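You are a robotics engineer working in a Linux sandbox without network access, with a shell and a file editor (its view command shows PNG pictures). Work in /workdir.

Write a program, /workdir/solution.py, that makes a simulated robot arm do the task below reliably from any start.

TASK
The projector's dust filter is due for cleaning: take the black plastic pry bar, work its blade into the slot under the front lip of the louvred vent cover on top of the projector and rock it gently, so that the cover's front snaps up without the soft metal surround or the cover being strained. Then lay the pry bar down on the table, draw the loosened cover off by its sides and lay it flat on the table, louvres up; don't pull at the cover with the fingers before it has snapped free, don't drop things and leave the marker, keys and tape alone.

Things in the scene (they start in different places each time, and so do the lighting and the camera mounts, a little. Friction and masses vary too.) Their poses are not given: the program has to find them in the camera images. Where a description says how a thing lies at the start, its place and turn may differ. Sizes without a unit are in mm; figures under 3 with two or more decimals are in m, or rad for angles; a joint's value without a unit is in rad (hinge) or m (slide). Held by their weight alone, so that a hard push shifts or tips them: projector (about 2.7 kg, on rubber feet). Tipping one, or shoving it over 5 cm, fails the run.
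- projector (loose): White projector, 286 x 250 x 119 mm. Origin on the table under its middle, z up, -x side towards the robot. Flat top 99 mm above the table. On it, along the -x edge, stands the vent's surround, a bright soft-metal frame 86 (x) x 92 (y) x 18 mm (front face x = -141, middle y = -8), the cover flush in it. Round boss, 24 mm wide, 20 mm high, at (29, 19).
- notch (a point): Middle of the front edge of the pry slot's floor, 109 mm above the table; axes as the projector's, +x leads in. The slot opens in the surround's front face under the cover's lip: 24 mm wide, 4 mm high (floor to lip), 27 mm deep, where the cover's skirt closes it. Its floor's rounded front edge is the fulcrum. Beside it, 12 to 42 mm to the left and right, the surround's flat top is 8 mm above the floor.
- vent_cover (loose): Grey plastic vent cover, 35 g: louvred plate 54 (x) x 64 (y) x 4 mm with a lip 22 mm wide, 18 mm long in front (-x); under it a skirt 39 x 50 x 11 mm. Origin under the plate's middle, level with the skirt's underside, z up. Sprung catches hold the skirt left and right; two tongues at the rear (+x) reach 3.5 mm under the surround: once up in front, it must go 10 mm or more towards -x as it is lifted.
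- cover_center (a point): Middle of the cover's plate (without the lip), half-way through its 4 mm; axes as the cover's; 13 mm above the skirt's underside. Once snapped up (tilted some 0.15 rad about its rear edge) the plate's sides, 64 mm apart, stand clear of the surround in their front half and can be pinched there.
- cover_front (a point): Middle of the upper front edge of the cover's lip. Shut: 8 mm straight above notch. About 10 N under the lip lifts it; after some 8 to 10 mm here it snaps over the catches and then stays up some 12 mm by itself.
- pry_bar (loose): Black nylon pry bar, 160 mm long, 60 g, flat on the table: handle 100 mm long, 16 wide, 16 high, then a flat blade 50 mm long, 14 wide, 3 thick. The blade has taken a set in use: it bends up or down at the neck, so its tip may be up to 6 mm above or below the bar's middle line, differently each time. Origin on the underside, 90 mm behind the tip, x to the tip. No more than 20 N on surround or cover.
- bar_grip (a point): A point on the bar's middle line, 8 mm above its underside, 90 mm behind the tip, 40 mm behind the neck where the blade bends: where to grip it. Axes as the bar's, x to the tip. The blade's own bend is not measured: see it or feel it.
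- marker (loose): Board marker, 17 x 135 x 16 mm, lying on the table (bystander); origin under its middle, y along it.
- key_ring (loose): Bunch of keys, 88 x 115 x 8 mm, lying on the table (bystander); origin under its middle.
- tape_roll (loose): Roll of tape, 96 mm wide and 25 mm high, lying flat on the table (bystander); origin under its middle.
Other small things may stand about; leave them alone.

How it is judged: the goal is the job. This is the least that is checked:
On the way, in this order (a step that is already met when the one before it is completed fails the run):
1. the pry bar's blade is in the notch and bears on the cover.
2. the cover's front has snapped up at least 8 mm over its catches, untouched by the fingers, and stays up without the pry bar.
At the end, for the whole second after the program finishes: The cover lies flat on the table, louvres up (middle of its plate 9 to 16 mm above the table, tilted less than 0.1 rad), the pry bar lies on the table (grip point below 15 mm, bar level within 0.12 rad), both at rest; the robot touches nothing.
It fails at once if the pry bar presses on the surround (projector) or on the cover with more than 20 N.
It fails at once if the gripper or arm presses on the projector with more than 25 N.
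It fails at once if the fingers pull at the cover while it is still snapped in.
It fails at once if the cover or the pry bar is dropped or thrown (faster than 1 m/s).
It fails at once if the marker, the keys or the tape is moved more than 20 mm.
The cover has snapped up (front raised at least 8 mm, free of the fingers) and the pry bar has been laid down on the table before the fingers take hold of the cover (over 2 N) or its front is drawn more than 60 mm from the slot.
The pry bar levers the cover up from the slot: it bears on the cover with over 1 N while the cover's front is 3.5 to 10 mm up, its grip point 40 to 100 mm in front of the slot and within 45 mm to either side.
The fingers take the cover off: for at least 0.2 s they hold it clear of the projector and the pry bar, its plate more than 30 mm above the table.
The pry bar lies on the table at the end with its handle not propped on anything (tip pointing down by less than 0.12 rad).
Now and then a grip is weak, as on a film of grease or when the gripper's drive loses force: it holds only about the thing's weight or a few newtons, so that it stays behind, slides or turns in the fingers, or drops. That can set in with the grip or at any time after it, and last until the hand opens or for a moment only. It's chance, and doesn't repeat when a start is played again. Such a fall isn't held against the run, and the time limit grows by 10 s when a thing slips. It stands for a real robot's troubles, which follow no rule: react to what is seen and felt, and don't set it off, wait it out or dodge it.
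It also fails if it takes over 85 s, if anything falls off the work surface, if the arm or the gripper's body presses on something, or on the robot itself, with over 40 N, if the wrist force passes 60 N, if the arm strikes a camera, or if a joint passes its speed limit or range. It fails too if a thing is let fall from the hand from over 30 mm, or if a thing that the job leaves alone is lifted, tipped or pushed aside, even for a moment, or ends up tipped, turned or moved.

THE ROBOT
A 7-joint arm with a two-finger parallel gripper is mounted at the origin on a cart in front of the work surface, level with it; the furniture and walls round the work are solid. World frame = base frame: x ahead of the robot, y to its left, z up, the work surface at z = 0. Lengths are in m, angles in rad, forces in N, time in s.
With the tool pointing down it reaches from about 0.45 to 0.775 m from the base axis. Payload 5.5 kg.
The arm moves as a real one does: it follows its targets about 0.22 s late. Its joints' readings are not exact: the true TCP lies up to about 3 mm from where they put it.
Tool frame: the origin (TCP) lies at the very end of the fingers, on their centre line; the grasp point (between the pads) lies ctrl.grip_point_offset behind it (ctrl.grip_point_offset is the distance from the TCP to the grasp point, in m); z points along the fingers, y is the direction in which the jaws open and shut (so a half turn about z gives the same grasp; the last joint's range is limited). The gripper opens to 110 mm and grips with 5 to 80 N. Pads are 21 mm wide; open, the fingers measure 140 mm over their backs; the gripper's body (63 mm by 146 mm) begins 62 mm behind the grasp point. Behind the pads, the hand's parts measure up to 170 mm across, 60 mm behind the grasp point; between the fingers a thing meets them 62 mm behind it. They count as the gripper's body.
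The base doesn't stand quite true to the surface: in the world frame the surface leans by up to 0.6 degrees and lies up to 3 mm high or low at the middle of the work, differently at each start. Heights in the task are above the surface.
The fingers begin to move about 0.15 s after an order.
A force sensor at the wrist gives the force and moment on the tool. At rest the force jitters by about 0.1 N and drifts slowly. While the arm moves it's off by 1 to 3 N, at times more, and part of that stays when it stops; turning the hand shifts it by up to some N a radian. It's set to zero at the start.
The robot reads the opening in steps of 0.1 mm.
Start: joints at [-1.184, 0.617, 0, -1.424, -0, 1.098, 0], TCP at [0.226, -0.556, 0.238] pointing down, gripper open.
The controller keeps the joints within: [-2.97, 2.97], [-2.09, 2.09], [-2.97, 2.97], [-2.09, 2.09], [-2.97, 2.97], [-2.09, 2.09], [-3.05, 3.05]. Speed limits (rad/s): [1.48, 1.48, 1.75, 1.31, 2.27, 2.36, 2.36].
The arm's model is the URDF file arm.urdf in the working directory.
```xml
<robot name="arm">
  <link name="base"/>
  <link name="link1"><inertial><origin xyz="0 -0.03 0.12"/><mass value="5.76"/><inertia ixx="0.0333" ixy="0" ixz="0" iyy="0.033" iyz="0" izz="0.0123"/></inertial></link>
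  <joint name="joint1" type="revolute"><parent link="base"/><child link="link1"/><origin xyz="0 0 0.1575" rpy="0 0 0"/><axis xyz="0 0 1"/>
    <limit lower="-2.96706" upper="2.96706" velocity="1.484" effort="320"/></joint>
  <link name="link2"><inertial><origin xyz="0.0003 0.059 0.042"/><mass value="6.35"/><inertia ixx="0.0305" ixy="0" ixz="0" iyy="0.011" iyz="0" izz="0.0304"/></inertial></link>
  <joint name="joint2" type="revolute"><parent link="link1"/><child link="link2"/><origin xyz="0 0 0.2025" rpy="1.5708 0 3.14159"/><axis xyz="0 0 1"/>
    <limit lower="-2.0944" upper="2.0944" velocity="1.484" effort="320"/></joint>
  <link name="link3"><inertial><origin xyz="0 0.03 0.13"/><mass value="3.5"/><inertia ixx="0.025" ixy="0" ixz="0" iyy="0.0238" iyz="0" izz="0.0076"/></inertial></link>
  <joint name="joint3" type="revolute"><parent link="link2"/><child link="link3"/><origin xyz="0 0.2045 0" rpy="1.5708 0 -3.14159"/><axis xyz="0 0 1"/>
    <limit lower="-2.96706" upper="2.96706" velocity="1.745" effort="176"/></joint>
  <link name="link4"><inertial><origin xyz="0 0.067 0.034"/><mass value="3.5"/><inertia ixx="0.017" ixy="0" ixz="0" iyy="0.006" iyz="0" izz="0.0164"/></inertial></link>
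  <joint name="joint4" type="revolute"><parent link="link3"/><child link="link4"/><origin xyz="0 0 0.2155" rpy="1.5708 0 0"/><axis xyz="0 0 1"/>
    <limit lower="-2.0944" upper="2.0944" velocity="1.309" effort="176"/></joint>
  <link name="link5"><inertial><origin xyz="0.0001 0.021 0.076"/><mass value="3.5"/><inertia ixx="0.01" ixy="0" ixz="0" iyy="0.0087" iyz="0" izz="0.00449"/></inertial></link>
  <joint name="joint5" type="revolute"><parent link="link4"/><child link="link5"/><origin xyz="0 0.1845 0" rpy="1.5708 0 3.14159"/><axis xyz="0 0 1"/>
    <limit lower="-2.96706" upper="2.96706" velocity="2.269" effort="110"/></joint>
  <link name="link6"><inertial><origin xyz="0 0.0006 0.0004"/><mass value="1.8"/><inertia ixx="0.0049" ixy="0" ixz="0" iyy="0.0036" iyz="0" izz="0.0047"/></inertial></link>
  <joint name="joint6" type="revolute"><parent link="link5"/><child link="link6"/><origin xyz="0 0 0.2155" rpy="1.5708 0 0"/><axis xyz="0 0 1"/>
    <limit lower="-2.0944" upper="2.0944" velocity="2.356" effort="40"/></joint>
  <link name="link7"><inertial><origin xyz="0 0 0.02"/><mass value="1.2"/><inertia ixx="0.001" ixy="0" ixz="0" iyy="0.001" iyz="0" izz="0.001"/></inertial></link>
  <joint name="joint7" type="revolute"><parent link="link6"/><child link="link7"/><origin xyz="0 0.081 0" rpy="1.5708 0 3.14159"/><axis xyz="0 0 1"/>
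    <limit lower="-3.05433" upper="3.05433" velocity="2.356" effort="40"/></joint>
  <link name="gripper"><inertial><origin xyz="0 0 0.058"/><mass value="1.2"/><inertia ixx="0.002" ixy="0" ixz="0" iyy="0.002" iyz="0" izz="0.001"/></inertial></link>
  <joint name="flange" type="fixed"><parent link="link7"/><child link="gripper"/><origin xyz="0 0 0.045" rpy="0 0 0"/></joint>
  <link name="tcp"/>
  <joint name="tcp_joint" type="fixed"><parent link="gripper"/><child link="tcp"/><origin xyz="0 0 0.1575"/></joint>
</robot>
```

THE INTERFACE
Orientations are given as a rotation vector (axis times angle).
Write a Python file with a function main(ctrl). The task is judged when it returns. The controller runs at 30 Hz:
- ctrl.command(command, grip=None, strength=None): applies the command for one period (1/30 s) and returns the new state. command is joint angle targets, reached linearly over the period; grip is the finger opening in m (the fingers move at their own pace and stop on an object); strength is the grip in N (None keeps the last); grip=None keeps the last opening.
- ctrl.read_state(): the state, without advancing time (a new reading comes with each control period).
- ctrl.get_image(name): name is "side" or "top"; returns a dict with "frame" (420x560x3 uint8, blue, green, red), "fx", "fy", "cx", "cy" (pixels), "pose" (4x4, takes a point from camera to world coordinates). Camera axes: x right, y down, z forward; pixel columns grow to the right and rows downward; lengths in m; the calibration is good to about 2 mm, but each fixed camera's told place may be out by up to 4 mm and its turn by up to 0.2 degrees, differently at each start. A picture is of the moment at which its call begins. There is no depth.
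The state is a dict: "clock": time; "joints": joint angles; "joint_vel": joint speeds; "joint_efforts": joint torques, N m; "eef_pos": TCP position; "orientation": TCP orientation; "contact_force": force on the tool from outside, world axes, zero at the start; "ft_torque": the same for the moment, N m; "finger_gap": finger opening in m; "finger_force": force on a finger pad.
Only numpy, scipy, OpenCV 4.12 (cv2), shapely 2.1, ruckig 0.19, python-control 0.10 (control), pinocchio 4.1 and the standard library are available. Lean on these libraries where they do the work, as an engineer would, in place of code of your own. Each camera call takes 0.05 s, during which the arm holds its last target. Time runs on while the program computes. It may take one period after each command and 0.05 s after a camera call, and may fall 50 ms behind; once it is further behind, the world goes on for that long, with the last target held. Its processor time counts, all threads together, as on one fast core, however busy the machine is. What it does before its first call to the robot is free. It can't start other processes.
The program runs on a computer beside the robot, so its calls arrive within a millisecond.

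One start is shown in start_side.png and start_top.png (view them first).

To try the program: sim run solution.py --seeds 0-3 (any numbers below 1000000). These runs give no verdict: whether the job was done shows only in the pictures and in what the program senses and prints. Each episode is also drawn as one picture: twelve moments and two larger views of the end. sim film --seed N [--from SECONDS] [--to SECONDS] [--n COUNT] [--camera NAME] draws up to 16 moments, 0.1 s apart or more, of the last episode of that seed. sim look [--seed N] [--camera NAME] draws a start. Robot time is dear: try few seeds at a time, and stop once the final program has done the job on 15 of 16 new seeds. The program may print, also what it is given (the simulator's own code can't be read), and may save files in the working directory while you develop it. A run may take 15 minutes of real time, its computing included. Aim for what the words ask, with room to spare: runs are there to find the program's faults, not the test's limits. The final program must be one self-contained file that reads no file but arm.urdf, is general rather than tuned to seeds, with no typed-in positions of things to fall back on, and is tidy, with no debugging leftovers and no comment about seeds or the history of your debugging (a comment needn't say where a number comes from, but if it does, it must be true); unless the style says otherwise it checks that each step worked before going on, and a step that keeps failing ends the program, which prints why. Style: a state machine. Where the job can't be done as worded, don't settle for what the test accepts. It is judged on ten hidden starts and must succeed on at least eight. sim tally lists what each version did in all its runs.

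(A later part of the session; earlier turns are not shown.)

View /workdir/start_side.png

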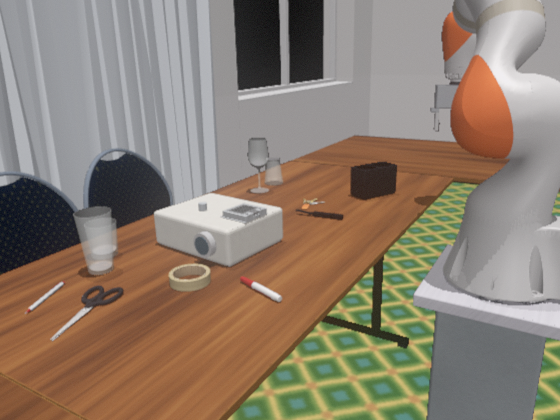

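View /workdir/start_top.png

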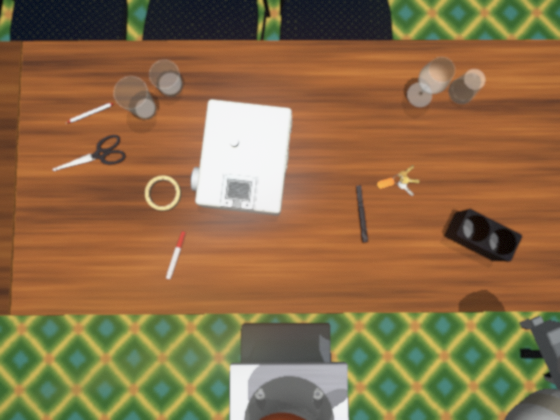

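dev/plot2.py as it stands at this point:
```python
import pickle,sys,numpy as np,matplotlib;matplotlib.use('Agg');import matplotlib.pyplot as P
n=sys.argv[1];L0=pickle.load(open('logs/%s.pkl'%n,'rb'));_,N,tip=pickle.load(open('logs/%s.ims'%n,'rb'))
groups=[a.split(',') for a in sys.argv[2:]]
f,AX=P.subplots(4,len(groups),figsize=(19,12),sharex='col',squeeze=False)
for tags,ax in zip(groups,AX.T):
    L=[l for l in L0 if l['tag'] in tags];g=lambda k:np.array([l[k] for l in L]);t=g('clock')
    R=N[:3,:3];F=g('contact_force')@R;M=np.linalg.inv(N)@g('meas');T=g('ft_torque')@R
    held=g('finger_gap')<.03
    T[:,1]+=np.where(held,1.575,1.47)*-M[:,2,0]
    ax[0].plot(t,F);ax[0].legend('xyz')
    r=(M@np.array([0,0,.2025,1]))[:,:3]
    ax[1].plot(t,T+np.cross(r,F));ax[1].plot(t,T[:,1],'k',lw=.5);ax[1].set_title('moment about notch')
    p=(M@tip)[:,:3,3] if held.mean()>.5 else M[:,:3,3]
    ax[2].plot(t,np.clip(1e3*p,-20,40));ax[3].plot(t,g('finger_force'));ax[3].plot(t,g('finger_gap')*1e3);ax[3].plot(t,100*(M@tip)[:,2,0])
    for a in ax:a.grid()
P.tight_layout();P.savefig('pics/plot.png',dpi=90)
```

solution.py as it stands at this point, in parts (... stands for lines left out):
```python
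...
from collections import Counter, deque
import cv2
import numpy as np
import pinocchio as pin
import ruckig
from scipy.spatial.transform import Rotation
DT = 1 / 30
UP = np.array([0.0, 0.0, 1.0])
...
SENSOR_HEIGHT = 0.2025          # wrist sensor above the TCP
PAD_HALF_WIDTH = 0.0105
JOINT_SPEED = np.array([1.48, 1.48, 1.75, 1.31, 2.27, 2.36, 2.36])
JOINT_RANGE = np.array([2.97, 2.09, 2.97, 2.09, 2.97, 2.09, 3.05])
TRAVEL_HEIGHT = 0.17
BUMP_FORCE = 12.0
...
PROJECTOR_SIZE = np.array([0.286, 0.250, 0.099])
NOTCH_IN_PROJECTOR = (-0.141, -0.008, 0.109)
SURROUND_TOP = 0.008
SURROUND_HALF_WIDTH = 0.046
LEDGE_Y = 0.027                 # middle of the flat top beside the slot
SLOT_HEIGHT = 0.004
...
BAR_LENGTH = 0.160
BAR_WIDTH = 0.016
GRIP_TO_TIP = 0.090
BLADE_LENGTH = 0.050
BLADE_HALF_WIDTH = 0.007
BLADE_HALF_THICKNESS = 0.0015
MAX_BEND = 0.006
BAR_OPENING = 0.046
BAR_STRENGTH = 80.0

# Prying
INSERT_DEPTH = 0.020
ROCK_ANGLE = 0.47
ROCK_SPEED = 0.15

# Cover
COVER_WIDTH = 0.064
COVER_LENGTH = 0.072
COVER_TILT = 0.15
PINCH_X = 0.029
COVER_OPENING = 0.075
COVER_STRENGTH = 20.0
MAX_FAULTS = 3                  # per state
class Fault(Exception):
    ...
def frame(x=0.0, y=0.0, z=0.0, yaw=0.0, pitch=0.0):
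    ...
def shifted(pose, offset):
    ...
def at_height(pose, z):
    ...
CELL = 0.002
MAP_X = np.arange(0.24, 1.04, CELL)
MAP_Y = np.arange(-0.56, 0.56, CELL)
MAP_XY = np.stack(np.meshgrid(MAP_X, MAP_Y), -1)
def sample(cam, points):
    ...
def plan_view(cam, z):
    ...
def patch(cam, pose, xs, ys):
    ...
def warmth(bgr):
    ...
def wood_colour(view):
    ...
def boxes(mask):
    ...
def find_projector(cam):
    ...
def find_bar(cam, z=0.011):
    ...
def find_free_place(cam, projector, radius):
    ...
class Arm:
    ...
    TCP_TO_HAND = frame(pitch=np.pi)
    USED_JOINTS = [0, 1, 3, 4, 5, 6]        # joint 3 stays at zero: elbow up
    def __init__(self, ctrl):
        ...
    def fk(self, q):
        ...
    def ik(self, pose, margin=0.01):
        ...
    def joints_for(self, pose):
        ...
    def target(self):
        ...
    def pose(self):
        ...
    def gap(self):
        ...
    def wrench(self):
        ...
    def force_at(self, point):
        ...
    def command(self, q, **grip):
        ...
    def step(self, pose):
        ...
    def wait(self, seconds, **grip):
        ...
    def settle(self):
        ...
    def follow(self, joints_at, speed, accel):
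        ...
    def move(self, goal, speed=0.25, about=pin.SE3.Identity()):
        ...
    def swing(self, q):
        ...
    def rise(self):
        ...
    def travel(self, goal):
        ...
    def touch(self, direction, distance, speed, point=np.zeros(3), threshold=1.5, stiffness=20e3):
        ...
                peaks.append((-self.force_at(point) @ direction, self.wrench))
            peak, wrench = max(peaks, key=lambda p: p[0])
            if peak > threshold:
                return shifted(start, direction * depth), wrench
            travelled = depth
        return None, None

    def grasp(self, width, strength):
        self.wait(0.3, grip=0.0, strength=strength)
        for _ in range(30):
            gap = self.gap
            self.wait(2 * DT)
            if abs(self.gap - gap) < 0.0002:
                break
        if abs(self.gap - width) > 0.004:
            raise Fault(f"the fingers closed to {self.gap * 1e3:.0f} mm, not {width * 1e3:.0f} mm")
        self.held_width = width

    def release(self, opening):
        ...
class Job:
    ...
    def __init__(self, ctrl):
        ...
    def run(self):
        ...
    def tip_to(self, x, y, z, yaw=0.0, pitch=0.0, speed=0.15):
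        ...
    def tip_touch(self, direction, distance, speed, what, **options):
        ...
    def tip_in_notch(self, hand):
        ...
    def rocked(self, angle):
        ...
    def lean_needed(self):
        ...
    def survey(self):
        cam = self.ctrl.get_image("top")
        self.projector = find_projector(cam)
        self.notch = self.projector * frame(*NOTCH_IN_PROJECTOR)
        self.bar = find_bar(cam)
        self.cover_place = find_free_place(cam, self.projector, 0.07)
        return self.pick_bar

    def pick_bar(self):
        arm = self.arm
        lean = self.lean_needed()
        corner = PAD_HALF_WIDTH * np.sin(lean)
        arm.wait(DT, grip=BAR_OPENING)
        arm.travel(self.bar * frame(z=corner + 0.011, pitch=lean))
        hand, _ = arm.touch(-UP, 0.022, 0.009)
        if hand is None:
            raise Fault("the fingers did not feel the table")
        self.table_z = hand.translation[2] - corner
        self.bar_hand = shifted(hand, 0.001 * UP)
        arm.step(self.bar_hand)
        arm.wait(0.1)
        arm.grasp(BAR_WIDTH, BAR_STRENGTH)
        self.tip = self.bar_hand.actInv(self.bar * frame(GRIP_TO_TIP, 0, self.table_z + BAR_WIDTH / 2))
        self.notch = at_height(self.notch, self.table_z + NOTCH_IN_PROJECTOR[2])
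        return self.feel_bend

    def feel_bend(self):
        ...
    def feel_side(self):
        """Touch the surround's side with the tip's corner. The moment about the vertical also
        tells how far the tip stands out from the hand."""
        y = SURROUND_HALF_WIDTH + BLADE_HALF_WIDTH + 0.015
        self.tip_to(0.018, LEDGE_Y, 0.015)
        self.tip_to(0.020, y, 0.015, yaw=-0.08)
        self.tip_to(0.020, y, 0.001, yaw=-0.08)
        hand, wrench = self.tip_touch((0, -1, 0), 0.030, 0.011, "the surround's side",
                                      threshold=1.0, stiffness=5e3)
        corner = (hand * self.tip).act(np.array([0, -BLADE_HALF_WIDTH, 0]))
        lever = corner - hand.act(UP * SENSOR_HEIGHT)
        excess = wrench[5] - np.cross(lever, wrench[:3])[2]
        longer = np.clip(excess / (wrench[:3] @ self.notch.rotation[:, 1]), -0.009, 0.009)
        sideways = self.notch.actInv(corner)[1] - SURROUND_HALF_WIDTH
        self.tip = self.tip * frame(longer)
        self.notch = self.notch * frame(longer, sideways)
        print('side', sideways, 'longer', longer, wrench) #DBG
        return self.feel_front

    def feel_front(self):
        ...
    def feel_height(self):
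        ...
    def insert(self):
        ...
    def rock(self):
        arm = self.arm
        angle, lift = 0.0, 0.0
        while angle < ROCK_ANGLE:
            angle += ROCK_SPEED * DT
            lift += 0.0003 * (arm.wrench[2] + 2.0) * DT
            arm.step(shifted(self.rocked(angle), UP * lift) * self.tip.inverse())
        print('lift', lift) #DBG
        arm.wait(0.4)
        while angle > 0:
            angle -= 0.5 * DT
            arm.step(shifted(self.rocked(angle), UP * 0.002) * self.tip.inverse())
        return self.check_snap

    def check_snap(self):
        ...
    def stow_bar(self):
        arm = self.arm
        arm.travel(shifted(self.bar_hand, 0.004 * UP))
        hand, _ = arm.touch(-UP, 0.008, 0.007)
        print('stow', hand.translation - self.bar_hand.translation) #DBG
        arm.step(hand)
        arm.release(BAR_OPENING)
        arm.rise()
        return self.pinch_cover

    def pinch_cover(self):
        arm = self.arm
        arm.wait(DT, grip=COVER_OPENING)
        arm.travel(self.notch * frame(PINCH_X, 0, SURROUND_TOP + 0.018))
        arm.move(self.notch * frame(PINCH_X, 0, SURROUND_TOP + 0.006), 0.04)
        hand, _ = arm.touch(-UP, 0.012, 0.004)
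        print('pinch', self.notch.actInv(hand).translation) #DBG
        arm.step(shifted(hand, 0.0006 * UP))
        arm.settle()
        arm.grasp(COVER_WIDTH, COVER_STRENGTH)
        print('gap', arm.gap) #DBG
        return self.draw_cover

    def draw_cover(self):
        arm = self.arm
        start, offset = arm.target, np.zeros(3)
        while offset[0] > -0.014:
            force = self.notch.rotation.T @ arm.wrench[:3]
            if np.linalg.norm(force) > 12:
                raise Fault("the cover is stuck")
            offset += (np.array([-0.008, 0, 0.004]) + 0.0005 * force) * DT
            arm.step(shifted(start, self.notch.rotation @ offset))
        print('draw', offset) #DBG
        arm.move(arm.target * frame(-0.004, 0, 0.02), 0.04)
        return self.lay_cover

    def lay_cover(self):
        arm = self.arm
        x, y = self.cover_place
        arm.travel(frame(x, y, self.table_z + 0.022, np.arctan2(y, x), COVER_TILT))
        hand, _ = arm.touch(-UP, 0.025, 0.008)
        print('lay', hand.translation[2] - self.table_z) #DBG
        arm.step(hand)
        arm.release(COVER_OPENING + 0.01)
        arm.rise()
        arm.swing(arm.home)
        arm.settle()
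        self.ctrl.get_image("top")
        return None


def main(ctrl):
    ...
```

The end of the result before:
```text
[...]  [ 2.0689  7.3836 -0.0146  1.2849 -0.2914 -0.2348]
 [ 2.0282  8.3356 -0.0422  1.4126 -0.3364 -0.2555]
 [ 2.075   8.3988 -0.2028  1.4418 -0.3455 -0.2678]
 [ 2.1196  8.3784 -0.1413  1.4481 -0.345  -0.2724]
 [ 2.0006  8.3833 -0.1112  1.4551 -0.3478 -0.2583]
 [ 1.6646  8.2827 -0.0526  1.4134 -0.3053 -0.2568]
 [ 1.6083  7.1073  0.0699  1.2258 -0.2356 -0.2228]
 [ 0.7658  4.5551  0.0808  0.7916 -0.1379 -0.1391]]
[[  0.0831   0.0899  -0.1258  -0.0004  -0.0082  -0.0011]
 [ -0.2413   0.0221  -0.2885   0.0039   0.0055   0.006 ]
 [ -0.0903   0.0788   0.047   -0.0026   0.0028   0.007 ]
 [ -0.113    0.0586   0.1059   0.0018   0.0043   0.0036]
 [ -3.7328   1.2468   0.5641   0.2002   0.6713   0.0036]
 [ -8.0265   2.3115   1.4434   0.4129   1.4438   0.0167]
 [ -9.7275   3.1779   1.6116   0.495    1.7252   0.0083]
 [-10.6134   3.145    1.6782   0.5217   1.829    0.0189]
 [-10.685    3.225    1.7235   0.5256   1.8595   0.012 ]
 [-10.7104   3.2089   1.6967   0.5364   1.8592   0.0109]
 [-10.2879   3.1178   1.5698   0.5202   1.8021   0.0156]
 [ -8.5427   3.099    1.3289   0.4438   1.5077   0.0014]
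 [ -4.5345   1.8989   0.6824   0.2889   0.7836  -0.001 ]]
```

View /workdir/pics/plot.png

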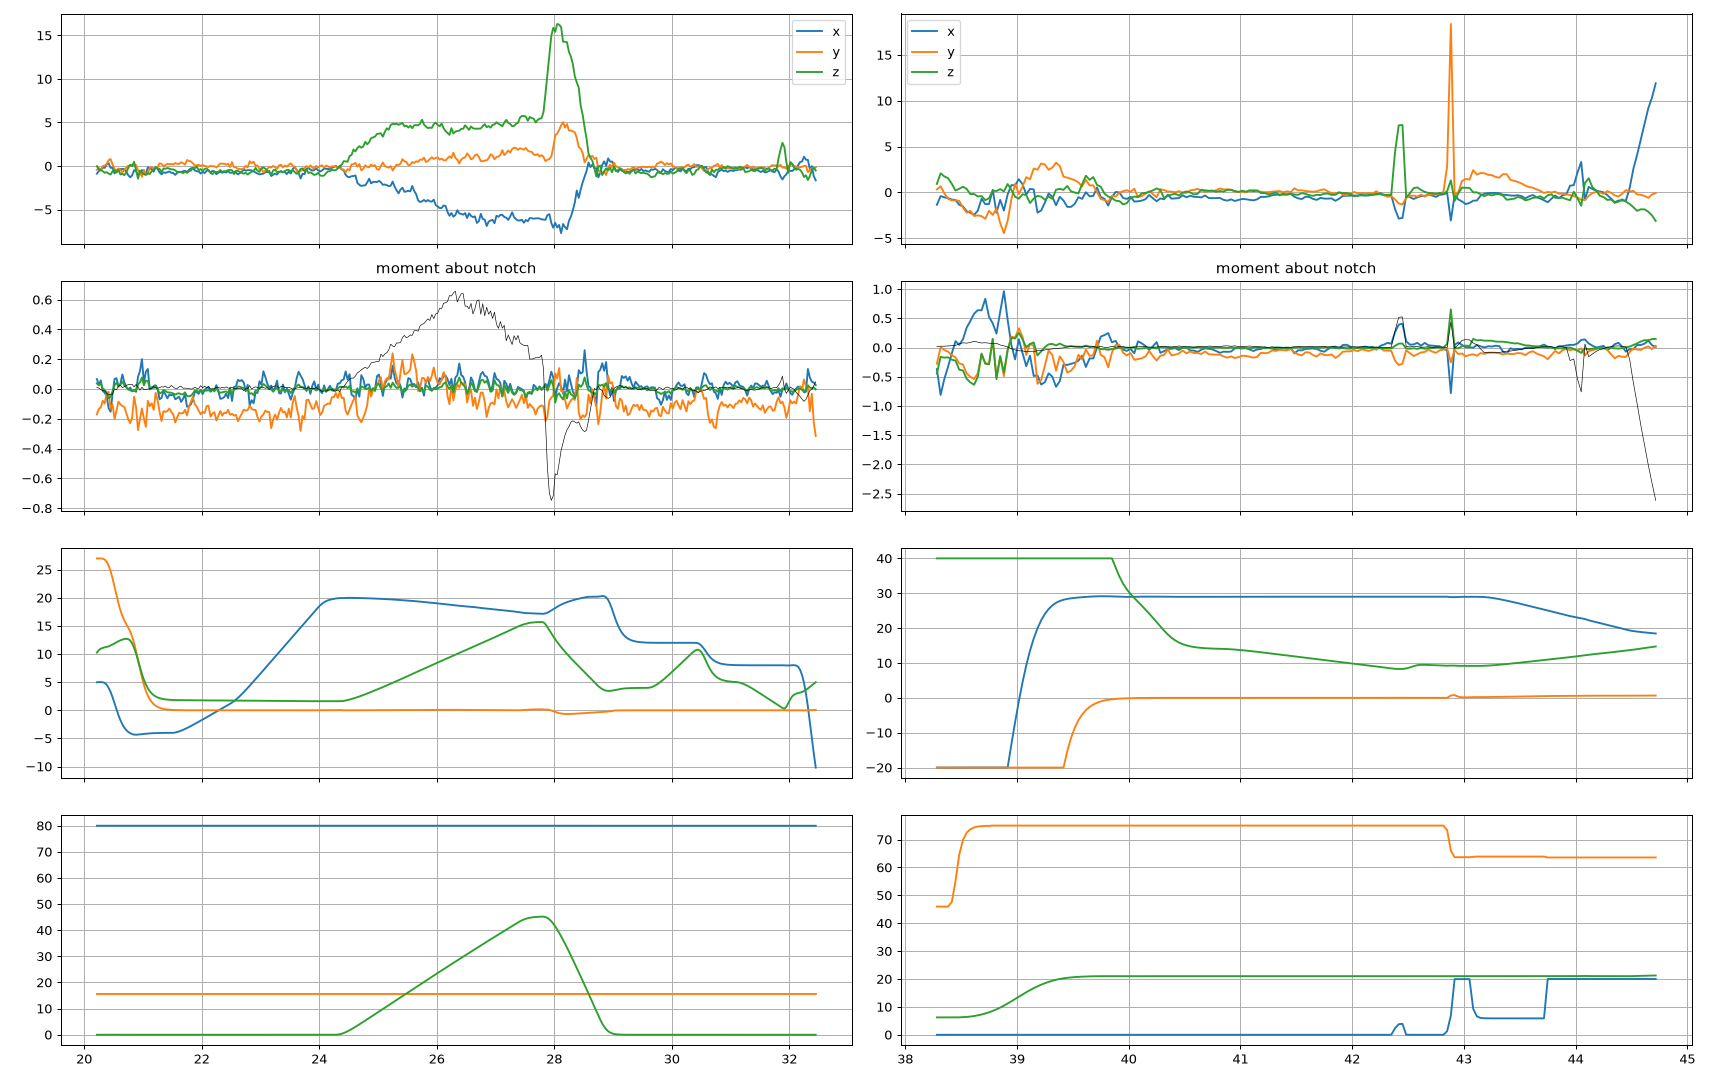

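```bash
cd /workdir; python3 - <<'E'
s=open('solution.py').read()
def rep(a,b):
    global s
    assert s.count(a)==1,a
    s=s.replace(a,b)
rep("INSERT_DEPTH = 0.020","INSERT_DEPTH = 0.0225")
rep('''        corner = (hand * self.tip).act''','''        self.arm.step(shifted(hand, -0.0008 * self.notch.rotation[:, 1]))
        self.arm.wait(0.6)
        wrench = np.mean(self.arm.wrenches, axis=0) - self.arm.zero
        corner = (hand * self.tip).act''')
rep('''        excess = wrench[5] - np.cross(lever, wrench[:3])[2]
        longer = np.clip(excess / (wrench[:3] @ self.notch.rotation[:, 1]), -0.009, 0.009)
''','''        lever = self.notch.rotation.T @ lever
        f, m = self.notch.rotation.T @ wrench[:3], self.notch.rotation.T @ wrench[3:]
        fy = (lever[1] * f[2] - m[0]) / lever[2]
        print(lever, f, m, fy) #DBG
        longer = np.clip((m[2] + lever[1] * f[0]) / fy - lever[0], -0.009, 0.009)
''')
rep('''            arm.step(shifted(self.rocked(angle), UP * 0.002) * self.tip.inverse())''','''            arm.step(shifted(self.rocked(angle), UP * (0.001 + lift * angle / ROCK_ANGLE)) * self.tip.inverse())''')
rep('''        self.wait(0.3, grip=0.0, strength=strength)
''','''        for opening in np.arange(self.gap, width - 0.002, -closing * DT):
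            self.wait(DT, grip=opening, strength=strength)
        self.wait(0.2, grip=0.0)
''')
rep("def grasp(self, width, strength)","def grasp(self, width, strength, closing)")
rep("BAR_WIDTH, BAR_STRENGTH)","BAR_WIDTH, BAR_STRENGTH, 0.08)")
rep("COVER_WIDTH, COVER_STRENGTH)","COVER_WIDTH, COVER_STRENGTH, 0.02)")
rep('''        while offset[0] > -0.014:''','''        while offset[2] < 0.018:''')
rep("np.array([-0.008, 0, 0.004]) + 0.0005 * force","np.array([-0.006, 0, 0.002] if offset[0] > -0.0055 else [-0.001, 0, 0.008] if offset[2] < 0.01 else [-0.007, 0, 0.008]) + 0.0003 * force")
rep('''        arm.rise()
        return self.pinch_cover''','''        arm.rise()
        arm.swing(arm.home); arm.settle(); self.ctrl.get_image("top"); self.ctrl.get_image("side") #DBG
        return self.pinch_cover''')
rep('''        self.projector = find_projector(cam)
''','''        self.ctrl.get_image("side") #DBG
        self.projector = find_projector(cam)
''')
rep('''        self.ctrl.get_image("top")
        return None''','''        self.ctrl.get_image("top"); self.ctrl.get_image("side")
        return None''')
open('solution.py','w').write(s)
E
sim run dev/h.py --seeds 0-3
```

```text
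seed 0: ran (59.43 s)
  peaks (forces smoothed over 0.04 s; joint_speed as a share of its limit): {'wrist_N': 20.11, 'joint_speed': 0.7}
  printed:
    bend 0.003127565018474425 table 7.547163257399635e-05
    [ 0.0469 -0.0108 -0.195 ] [-0.7229  2.2186  0.3204] [0.4546 0.098  0.0942] 2.3487300560730278
    side -0.008722906965176205 longer -0.0035096072021785427 [-0.0485  2.3329  0.3204  0.4635 -0.038   0.0942]
    front [0.0029 0.027  0.001 ]
    height -0.000285566889272287
    insert z 0.0017675764385081767
    lift 0.0014384884043357978
    floor [0.008  0.     0.0015]
    stow [-0.      0.      0.0008]
    pinch [ 0.029  -0.      0.0087]
    gap 0.06369
    draw [-0.0135  0.0015  0.0181]
    lay 0.020738717638995322
    0.460_0.016 survey@0.0 pick_bar@0.0 feel_bend@5.3 feel_side@10.5 feel_front@15.4 feel_height@18.9 insert@21.2 rock@25.5 check_snap@30.0 stow_bar@33.7 pinch_cover@41.3 draw_cover@47.3 lay_cover@51.0
    peaks {'pick_bar': 18.6, 'feel_bend': 3.8, 'feel_side': 2.9, 'feel_front': 5.8, 'feel_height': 2.8, 'insert': 1.5, 'rock': 6.8, 'check_snap': 3.2, 'stow_bar': 23.5, 'pinch_cover': 12.6, 'draw_cover': 11.4, 'lay_cover': 5.6}
seed 1: ran (59.93 s)
  peaks (forces smoothed over 0.04 s; joint_speed as a share of its limit): {'wrist_N': 17.76, 'joint_speed': 0.7}
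  printed:
    bend -0.0037339413649709 table -0.00021280867106662944
    [ 0.0244 -0.009  -0.186 ] [-0.3738  2.7276 -0.0291] [0.4416 0.055  0.0531] 2.372975067358985
    side -0.011946233236557607 longer -0.0006438329172790552 [-1.0747  2.5347 -0.0291  0.4118  0.1686  0.0531]
    front [-0.0006  0.027   0.001 ]
    height 9.541864116455537e-06
    insert z 0.0020200893033925625
    lift 0.0005718219852276131
    floor [ 0.008  -0.      0.0014]
    stow [-0.     -0.      0.0006]
    pinch [0.029  0.     0.0063]
    gap 0.06358
    draw [-0.0138  0.0009  0.0182]
    lay 0.01951843796086781
    0.474_0.013 survey@0.0 pick_bar@0.0 feel_bend@6.1 feel_side@10.3 feel_front@15.6 feel_height@18.6 insert@20.8 rock@25.1 check_snap@29.6 stow_bar@33.4 pinch_cover@41.6 draw_cover@48.2 lay_cover@51.8
    peaks {'pick_bar': 9.8, 'feel_bend': 3.3, 'feel_side': 3.9, 'feel_front': 5.0, 'feel_height': 1.6, 'insert': 2.0, 'rock': 5.5, 'check_snap': 2.4, 'stow_bar': 20.4, 'pinch_cover': 11.0, 'draw_cover': 9.7, 'lay_cover': 6.4}
seed 2: ran (61.63 s)
  peaks (forces smoothed over 0.04 s; joint_speed as a share of its limit): {'wrist_N': 20.25, 'joint_speed': 0.7}
  printed:
    bend 0.003540099731421494 table -0.003345421589928651
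    [ 0.0355 -0.0099 -0.1931] [-0.6209  2.6721 -0.1015] [0.4457 0.0847 0.0748] 2.303691585742935
    side -0.009878791170801343 longer -0.0003869536063262971 [ 0.0543  2.7428 -0.1015  0.4529 -0.0274  0.0748]
    front [0.0025 0.027  0.001 ]
    height -0.00034642779601322914
    insert z 0.0017548277905861313
    lift 0.0027962083242150638
    floor [0.008  0.     0.0013]
    stow [-0.      0.      0.0006]
    pinch [ 0.029  -0.      0.0098]
    gap 0.06369
    draw [-0.0136  0.0016  0.0183]
    lay 0.012864801226014844
    0.444_-0.004 survey@0.0 pick_bar@0.0 feel_bend@5.8 feel_side@11.1 feel_front@16.1 feel_height@19.6 insert@21.8 rock@26.1 check_snap@30.6 stow_bar@34.3 pinch_cover@42.2 draw_cover@48.1 lay_cover@51.8
    peaks {'pick_bar': 14.7, 'feel_bend': 4.2, 'feel_side': 2.9, 'feel_front': 3.3, 'feel_height': 2.0, 'insert': 1.7, 'rock': 5.3, 'check_snap': 3.1, 'stow_bar': 20.0, 'pinch_cover': 11.2, 'draw_cover': 10.4, 'lay_cover': 23.9}
seed 3: ran (59.07 s)
  peaks (forces smoothed over 0.04 s; joint_speed as a share of its limit): {'wrist_N': 14.11, 'joint_speed': 0.7}
  printed:
    bend -0.003425329845468972 table -0.005646061019743608
    [ 0.0139 -0.0081 -0.1828] [-0.8782  2.4337 -0.1861] [0.4129 0.0658 0.0174] 2.25089819264768
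    side -0.0029851809412789684 longer -0.0029505266142529595 [-0.9912  2.3899 -0.1861  0.4094  0.085   0.0174]
    front [0.003 0.027 0.001]
    height 0.00014541924752272707
    insert z 0.00178005383407434
    lift 0.0013249486627906642
    floor [ 0.008  -0.      0.0016]
    stow [-0.      0.      0.0005]
    pinch [0.029  0.     0.0091]
    gap 0.06369
    draw [-0.0137  0.0012  0.0182]
    lay 0.018711222681267986
    0.448_0.001 survey@0.0 pick_bar@0.0 feel_bend@5.8 feel_side@10.6 feel_front@15.0 feel_height@18.6 insert@20.8 rock@25.1 check_snap@29.6 stow_bar@33.3 pinch_cover@41.0 draw_cover@46.9 lay_cover@50.6
    peaks {'pick_bar': 13.3, 'feel_bend': 4.3, 'feel_side': 2.9, 'feel_front': 4.5, 'feel_height': 2.3, 'insert': 1.5, 'rock': 3.3, 'check_snap': 2.6, 'stow_bar': 15.8, 'pinch_cover': 11.5, 'draw_cover': 10.2, 'lay_cover': 4.1}
seed 0 drawn, picture: /workdir/pics/film_22_0.png
seed 1 drawn, picture: /workdir/pics/film_22_1.png
seed 2 drawn, picture: /workdir/pics/film_22_2.png
seed 3 drawn, picture: /workdir/pics/film_22_3.png
4 run
```

```bash
cd /workdir; python3 dev/plot2.py 0.474_0.013 insert,rock,check_snap pinch_cover,draw_cover lay_cover; cat > dev/ims.py <<'E'
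import sys;sys.path.insert(0,'.')
from solution import *
import pickle,glob
rows=[]
for n in sys.argv[1:]:
    ims,N,_=pickle.load(open('logs/%s.ims'%n,'rb'));N=pin.SE3(N);r=[]
    for t,name,cam in ims:
        p=(N.act(np.array([.03,0,.008]))-cam['pose'][:3,3])@cam['pose'][:3,:3]
        u=int(cam['fx']*p[0]/p[2]+cam['cx']);v=int(cam['fy']*p[1]/p[2]+cam['cy'])
        if name=='side': r.append(cv2.resize(cam['frame'][v-20:v+20,u-30:u+30],None,fx=7,fy=7,interpolation=cv2.INTER_NEAREST))
        else: last=cam['frame'][v-60:v+80,u-130:u+130]
    rows.append(np.hstack(r[:3]+[cv2.resize(last,None,fx=2,fy=2)]))
cv2.imwrite('pics/z.png',np.vstack(rows))
E
python3 dev/ims.py 0.460_0.016 0.474_0.013 0.444_-0.004 0.448_0.001
```

View /workdir/pics/plot.png

View /workdir/pics/z.png

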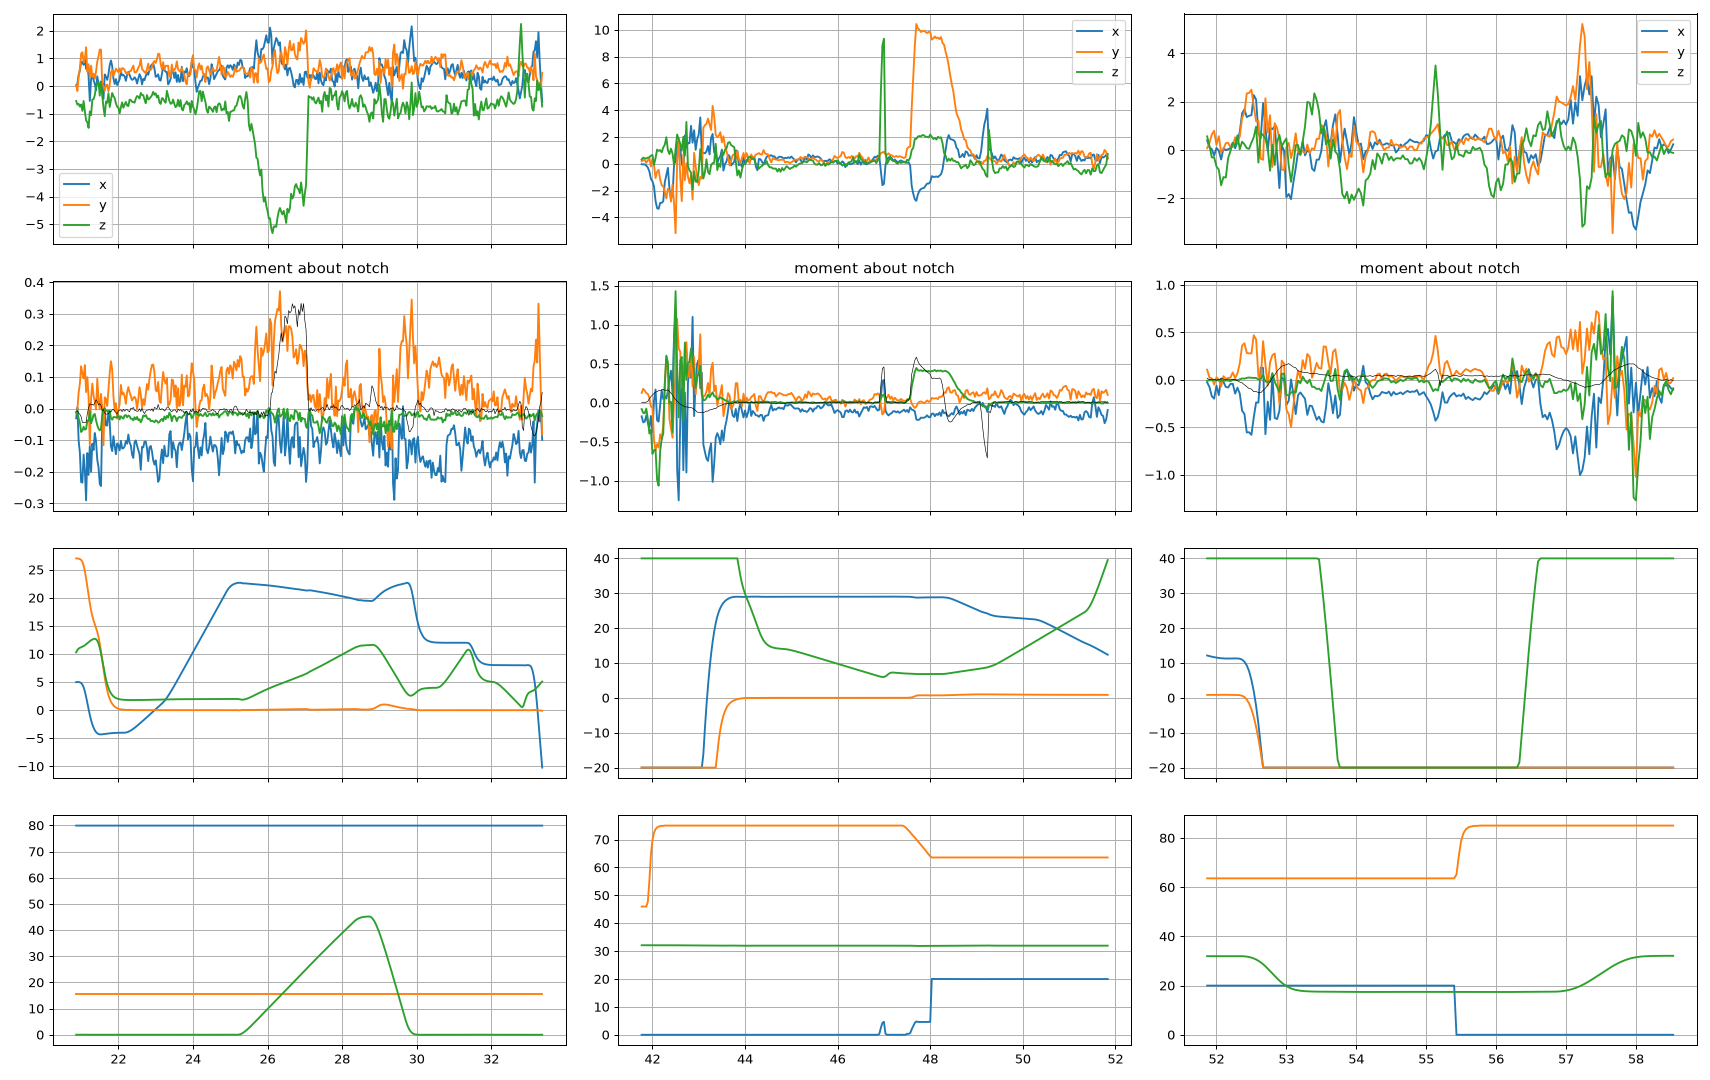

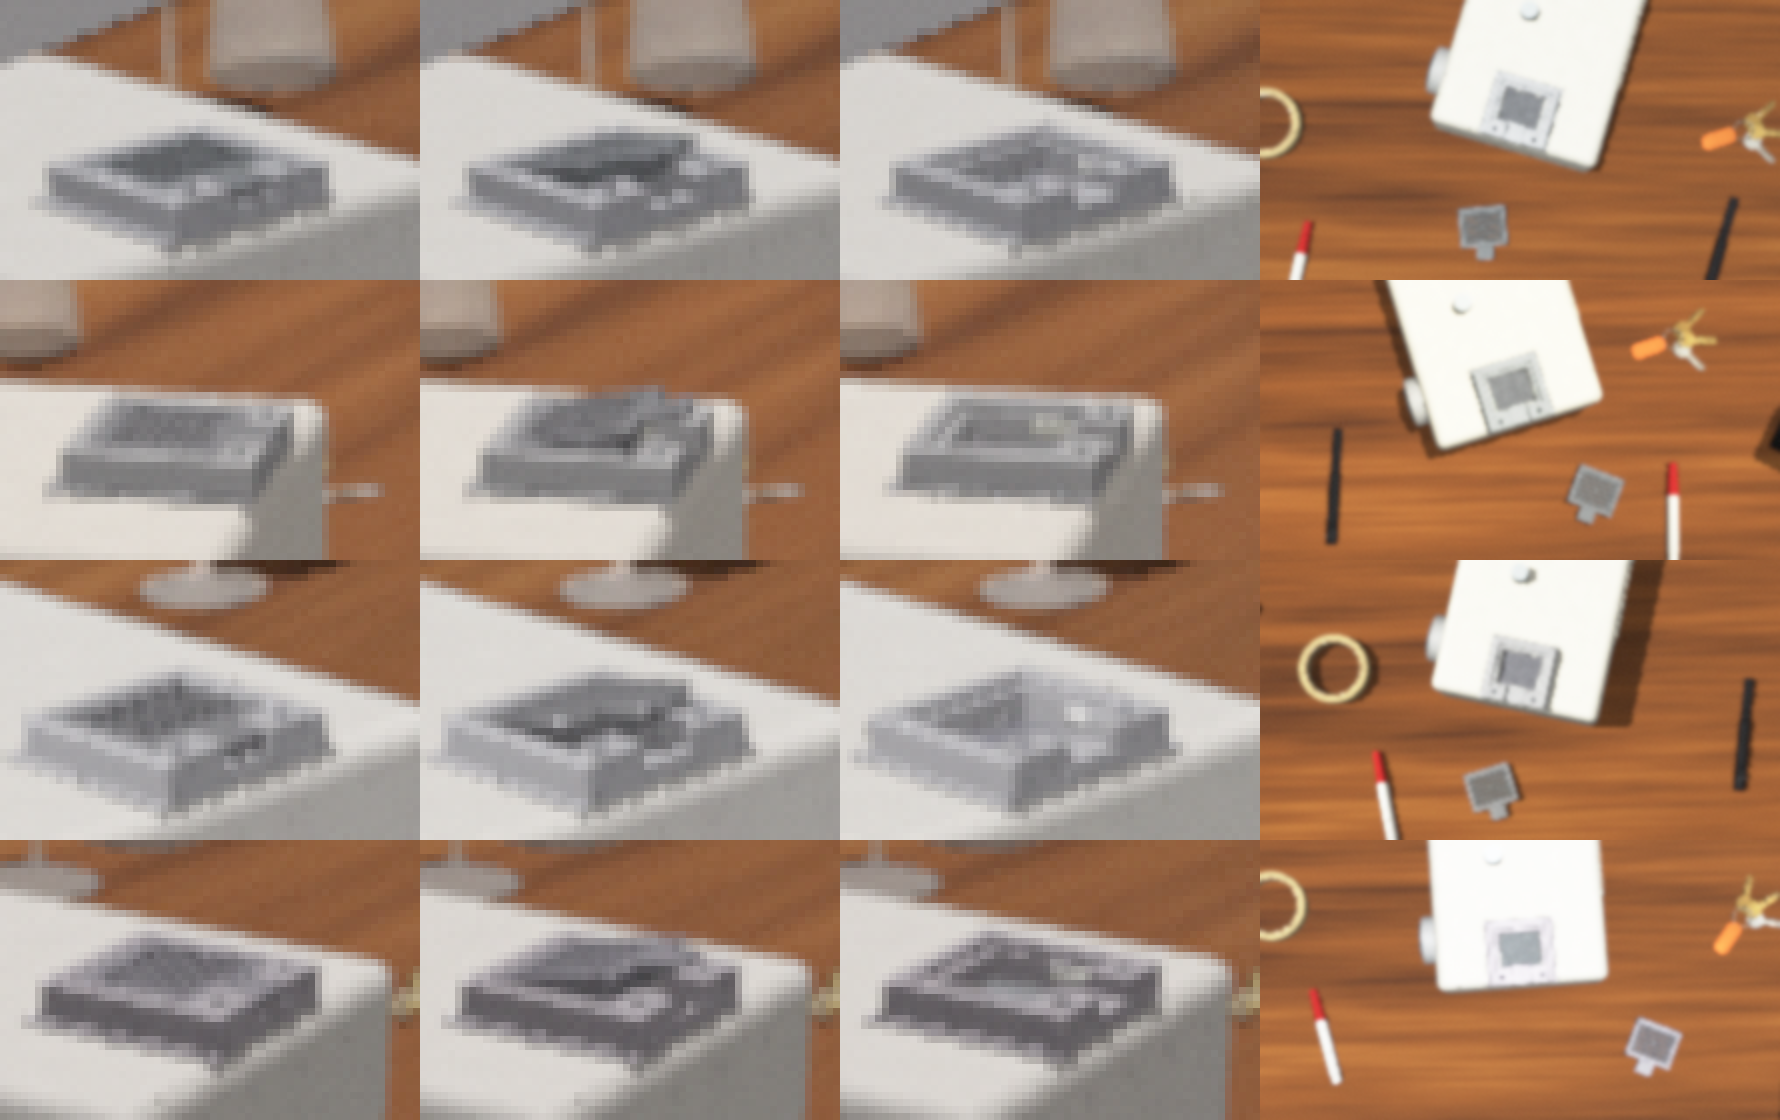

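```bash
cd /workdir; cp solution.py dev/v1.py; cat > dev/e2.py <<'E'
exec(open('/workdir/dev/h.py').read().replace('/workdir/solution.py','/workdir/dev/v1.py'))
J=S['Job']
def side(self,d,dist,name):
    h,_=self.tip_touch((0,d,0),dist,.006,name,threshold=1.0,stiffness=5e3);print(name,self.tip_in_notch(h))
def rock(self):
    self.tip_to(.01,0,.002);side(self,1,.013,'slot left');self.tip_to(.01,.002,.002);side(self,-1,.013,'slot right')
    self.tip_to(.01,.002,.002);self.tip_to(-.008,.002,.002);self.tip_to(-.008,-.058,.002);self.tip_to(.02,-.058,.001,yaw=.08);side(self,1,.025,'right side')
J.rock=rock
E
sim run dev/e2.py --seeds 1-2
```

```text
seed 1: ran (35.63 s)
  peaks (forces smoothed over 0.04 s; joint_speed as a share of its limit): {'wrist_N': 7.83, 'joint_speed': 0.7}
  printed:
    bend -0.0037339413649709 table -0.00021280867106662944
    [ 0.0244 -0.009  -0.186 ] [-0.3738  2.7276 -0.0291] [0.4416 0.055  0.0531] 2.372975067358985
    side -0.011946233236557607 longer -0.0006438329172790552 [-1.0747  2.5347 -0.0291  0.4118  0.1686  0.0531]
    front [-0.0006  0.027   0.001 ]
    height 9.541864116455537e-06
    insert z 0.0020200893033925625
    slot left [0.01   0.0094 0.002 ]
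    slot right [ 0.01   -0.0007  0.002 ]
    right side [ 0.02   -0.0445  0.001 ]
    0.474_0.013 survey@0.0 pick_bar@0.0 feel_bend@6.1 feel_side@10.3 feel_front@15.6 feel_height@18.6 insert@20.8 rock@25.1
    peaks {'pick_bar': 9.8, 'feel_bend': 3.3, 'feel_side': 3.9, 'feel_front': 5.0, 'feel_height': 1.6, 'insert': 2.0, 'rock': 2.9}
seed 2: ran (36.73 s)
  peaks (forces smoothed over 0.04 s; joint_speed as a share of its limit): {'wrist_N': 12.73, 'joint_speed': 0.67}
  printed:
    bend 0.003540099731421494 table -0.003345421589928651
    [ 0.0355 -0.0099 -0.1931] [-0.6209  2.6721 -0.1015] [0.4457 0.0847 0.0748] 2.303691585742935
    side -0.009878791170801343 longer -0.0003869536063262971 [ 0.0543  2.7428 -0.1015  0.4529 -0.0274  0.0748]
    front [0.0025 0.027  0.001 ]
    height -0.00034642779601322914
    insert z 0.0017548277905861313
    slot left [0.01   0.0097 0.002 ]
    slot right [ 0.01   -0.0003  0.002 ]
    right side [ 0.02   -0.0436  0.001 ]
    0.444_-0.004 survey@0.0 pick_bar@0.0 feel_bend@5.8 feel_side@11.1 feel_front@16.1 feel_height@19.6 insert@21.8 rock@26.1
    peaks {'pick_bar': 14.7, 'feel_bend': 4.2, 'feel_side': 2.9, 'feel_front': 3.3, 'feel_height': 2.0, 'insert': 1.7, 'rock': 2.2}
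seed 1 drawn, picture: /workdir/pics/film_24_1.png
seed 2 drawn, picture: /workdir/pics/film_24_2.png
2 run
```

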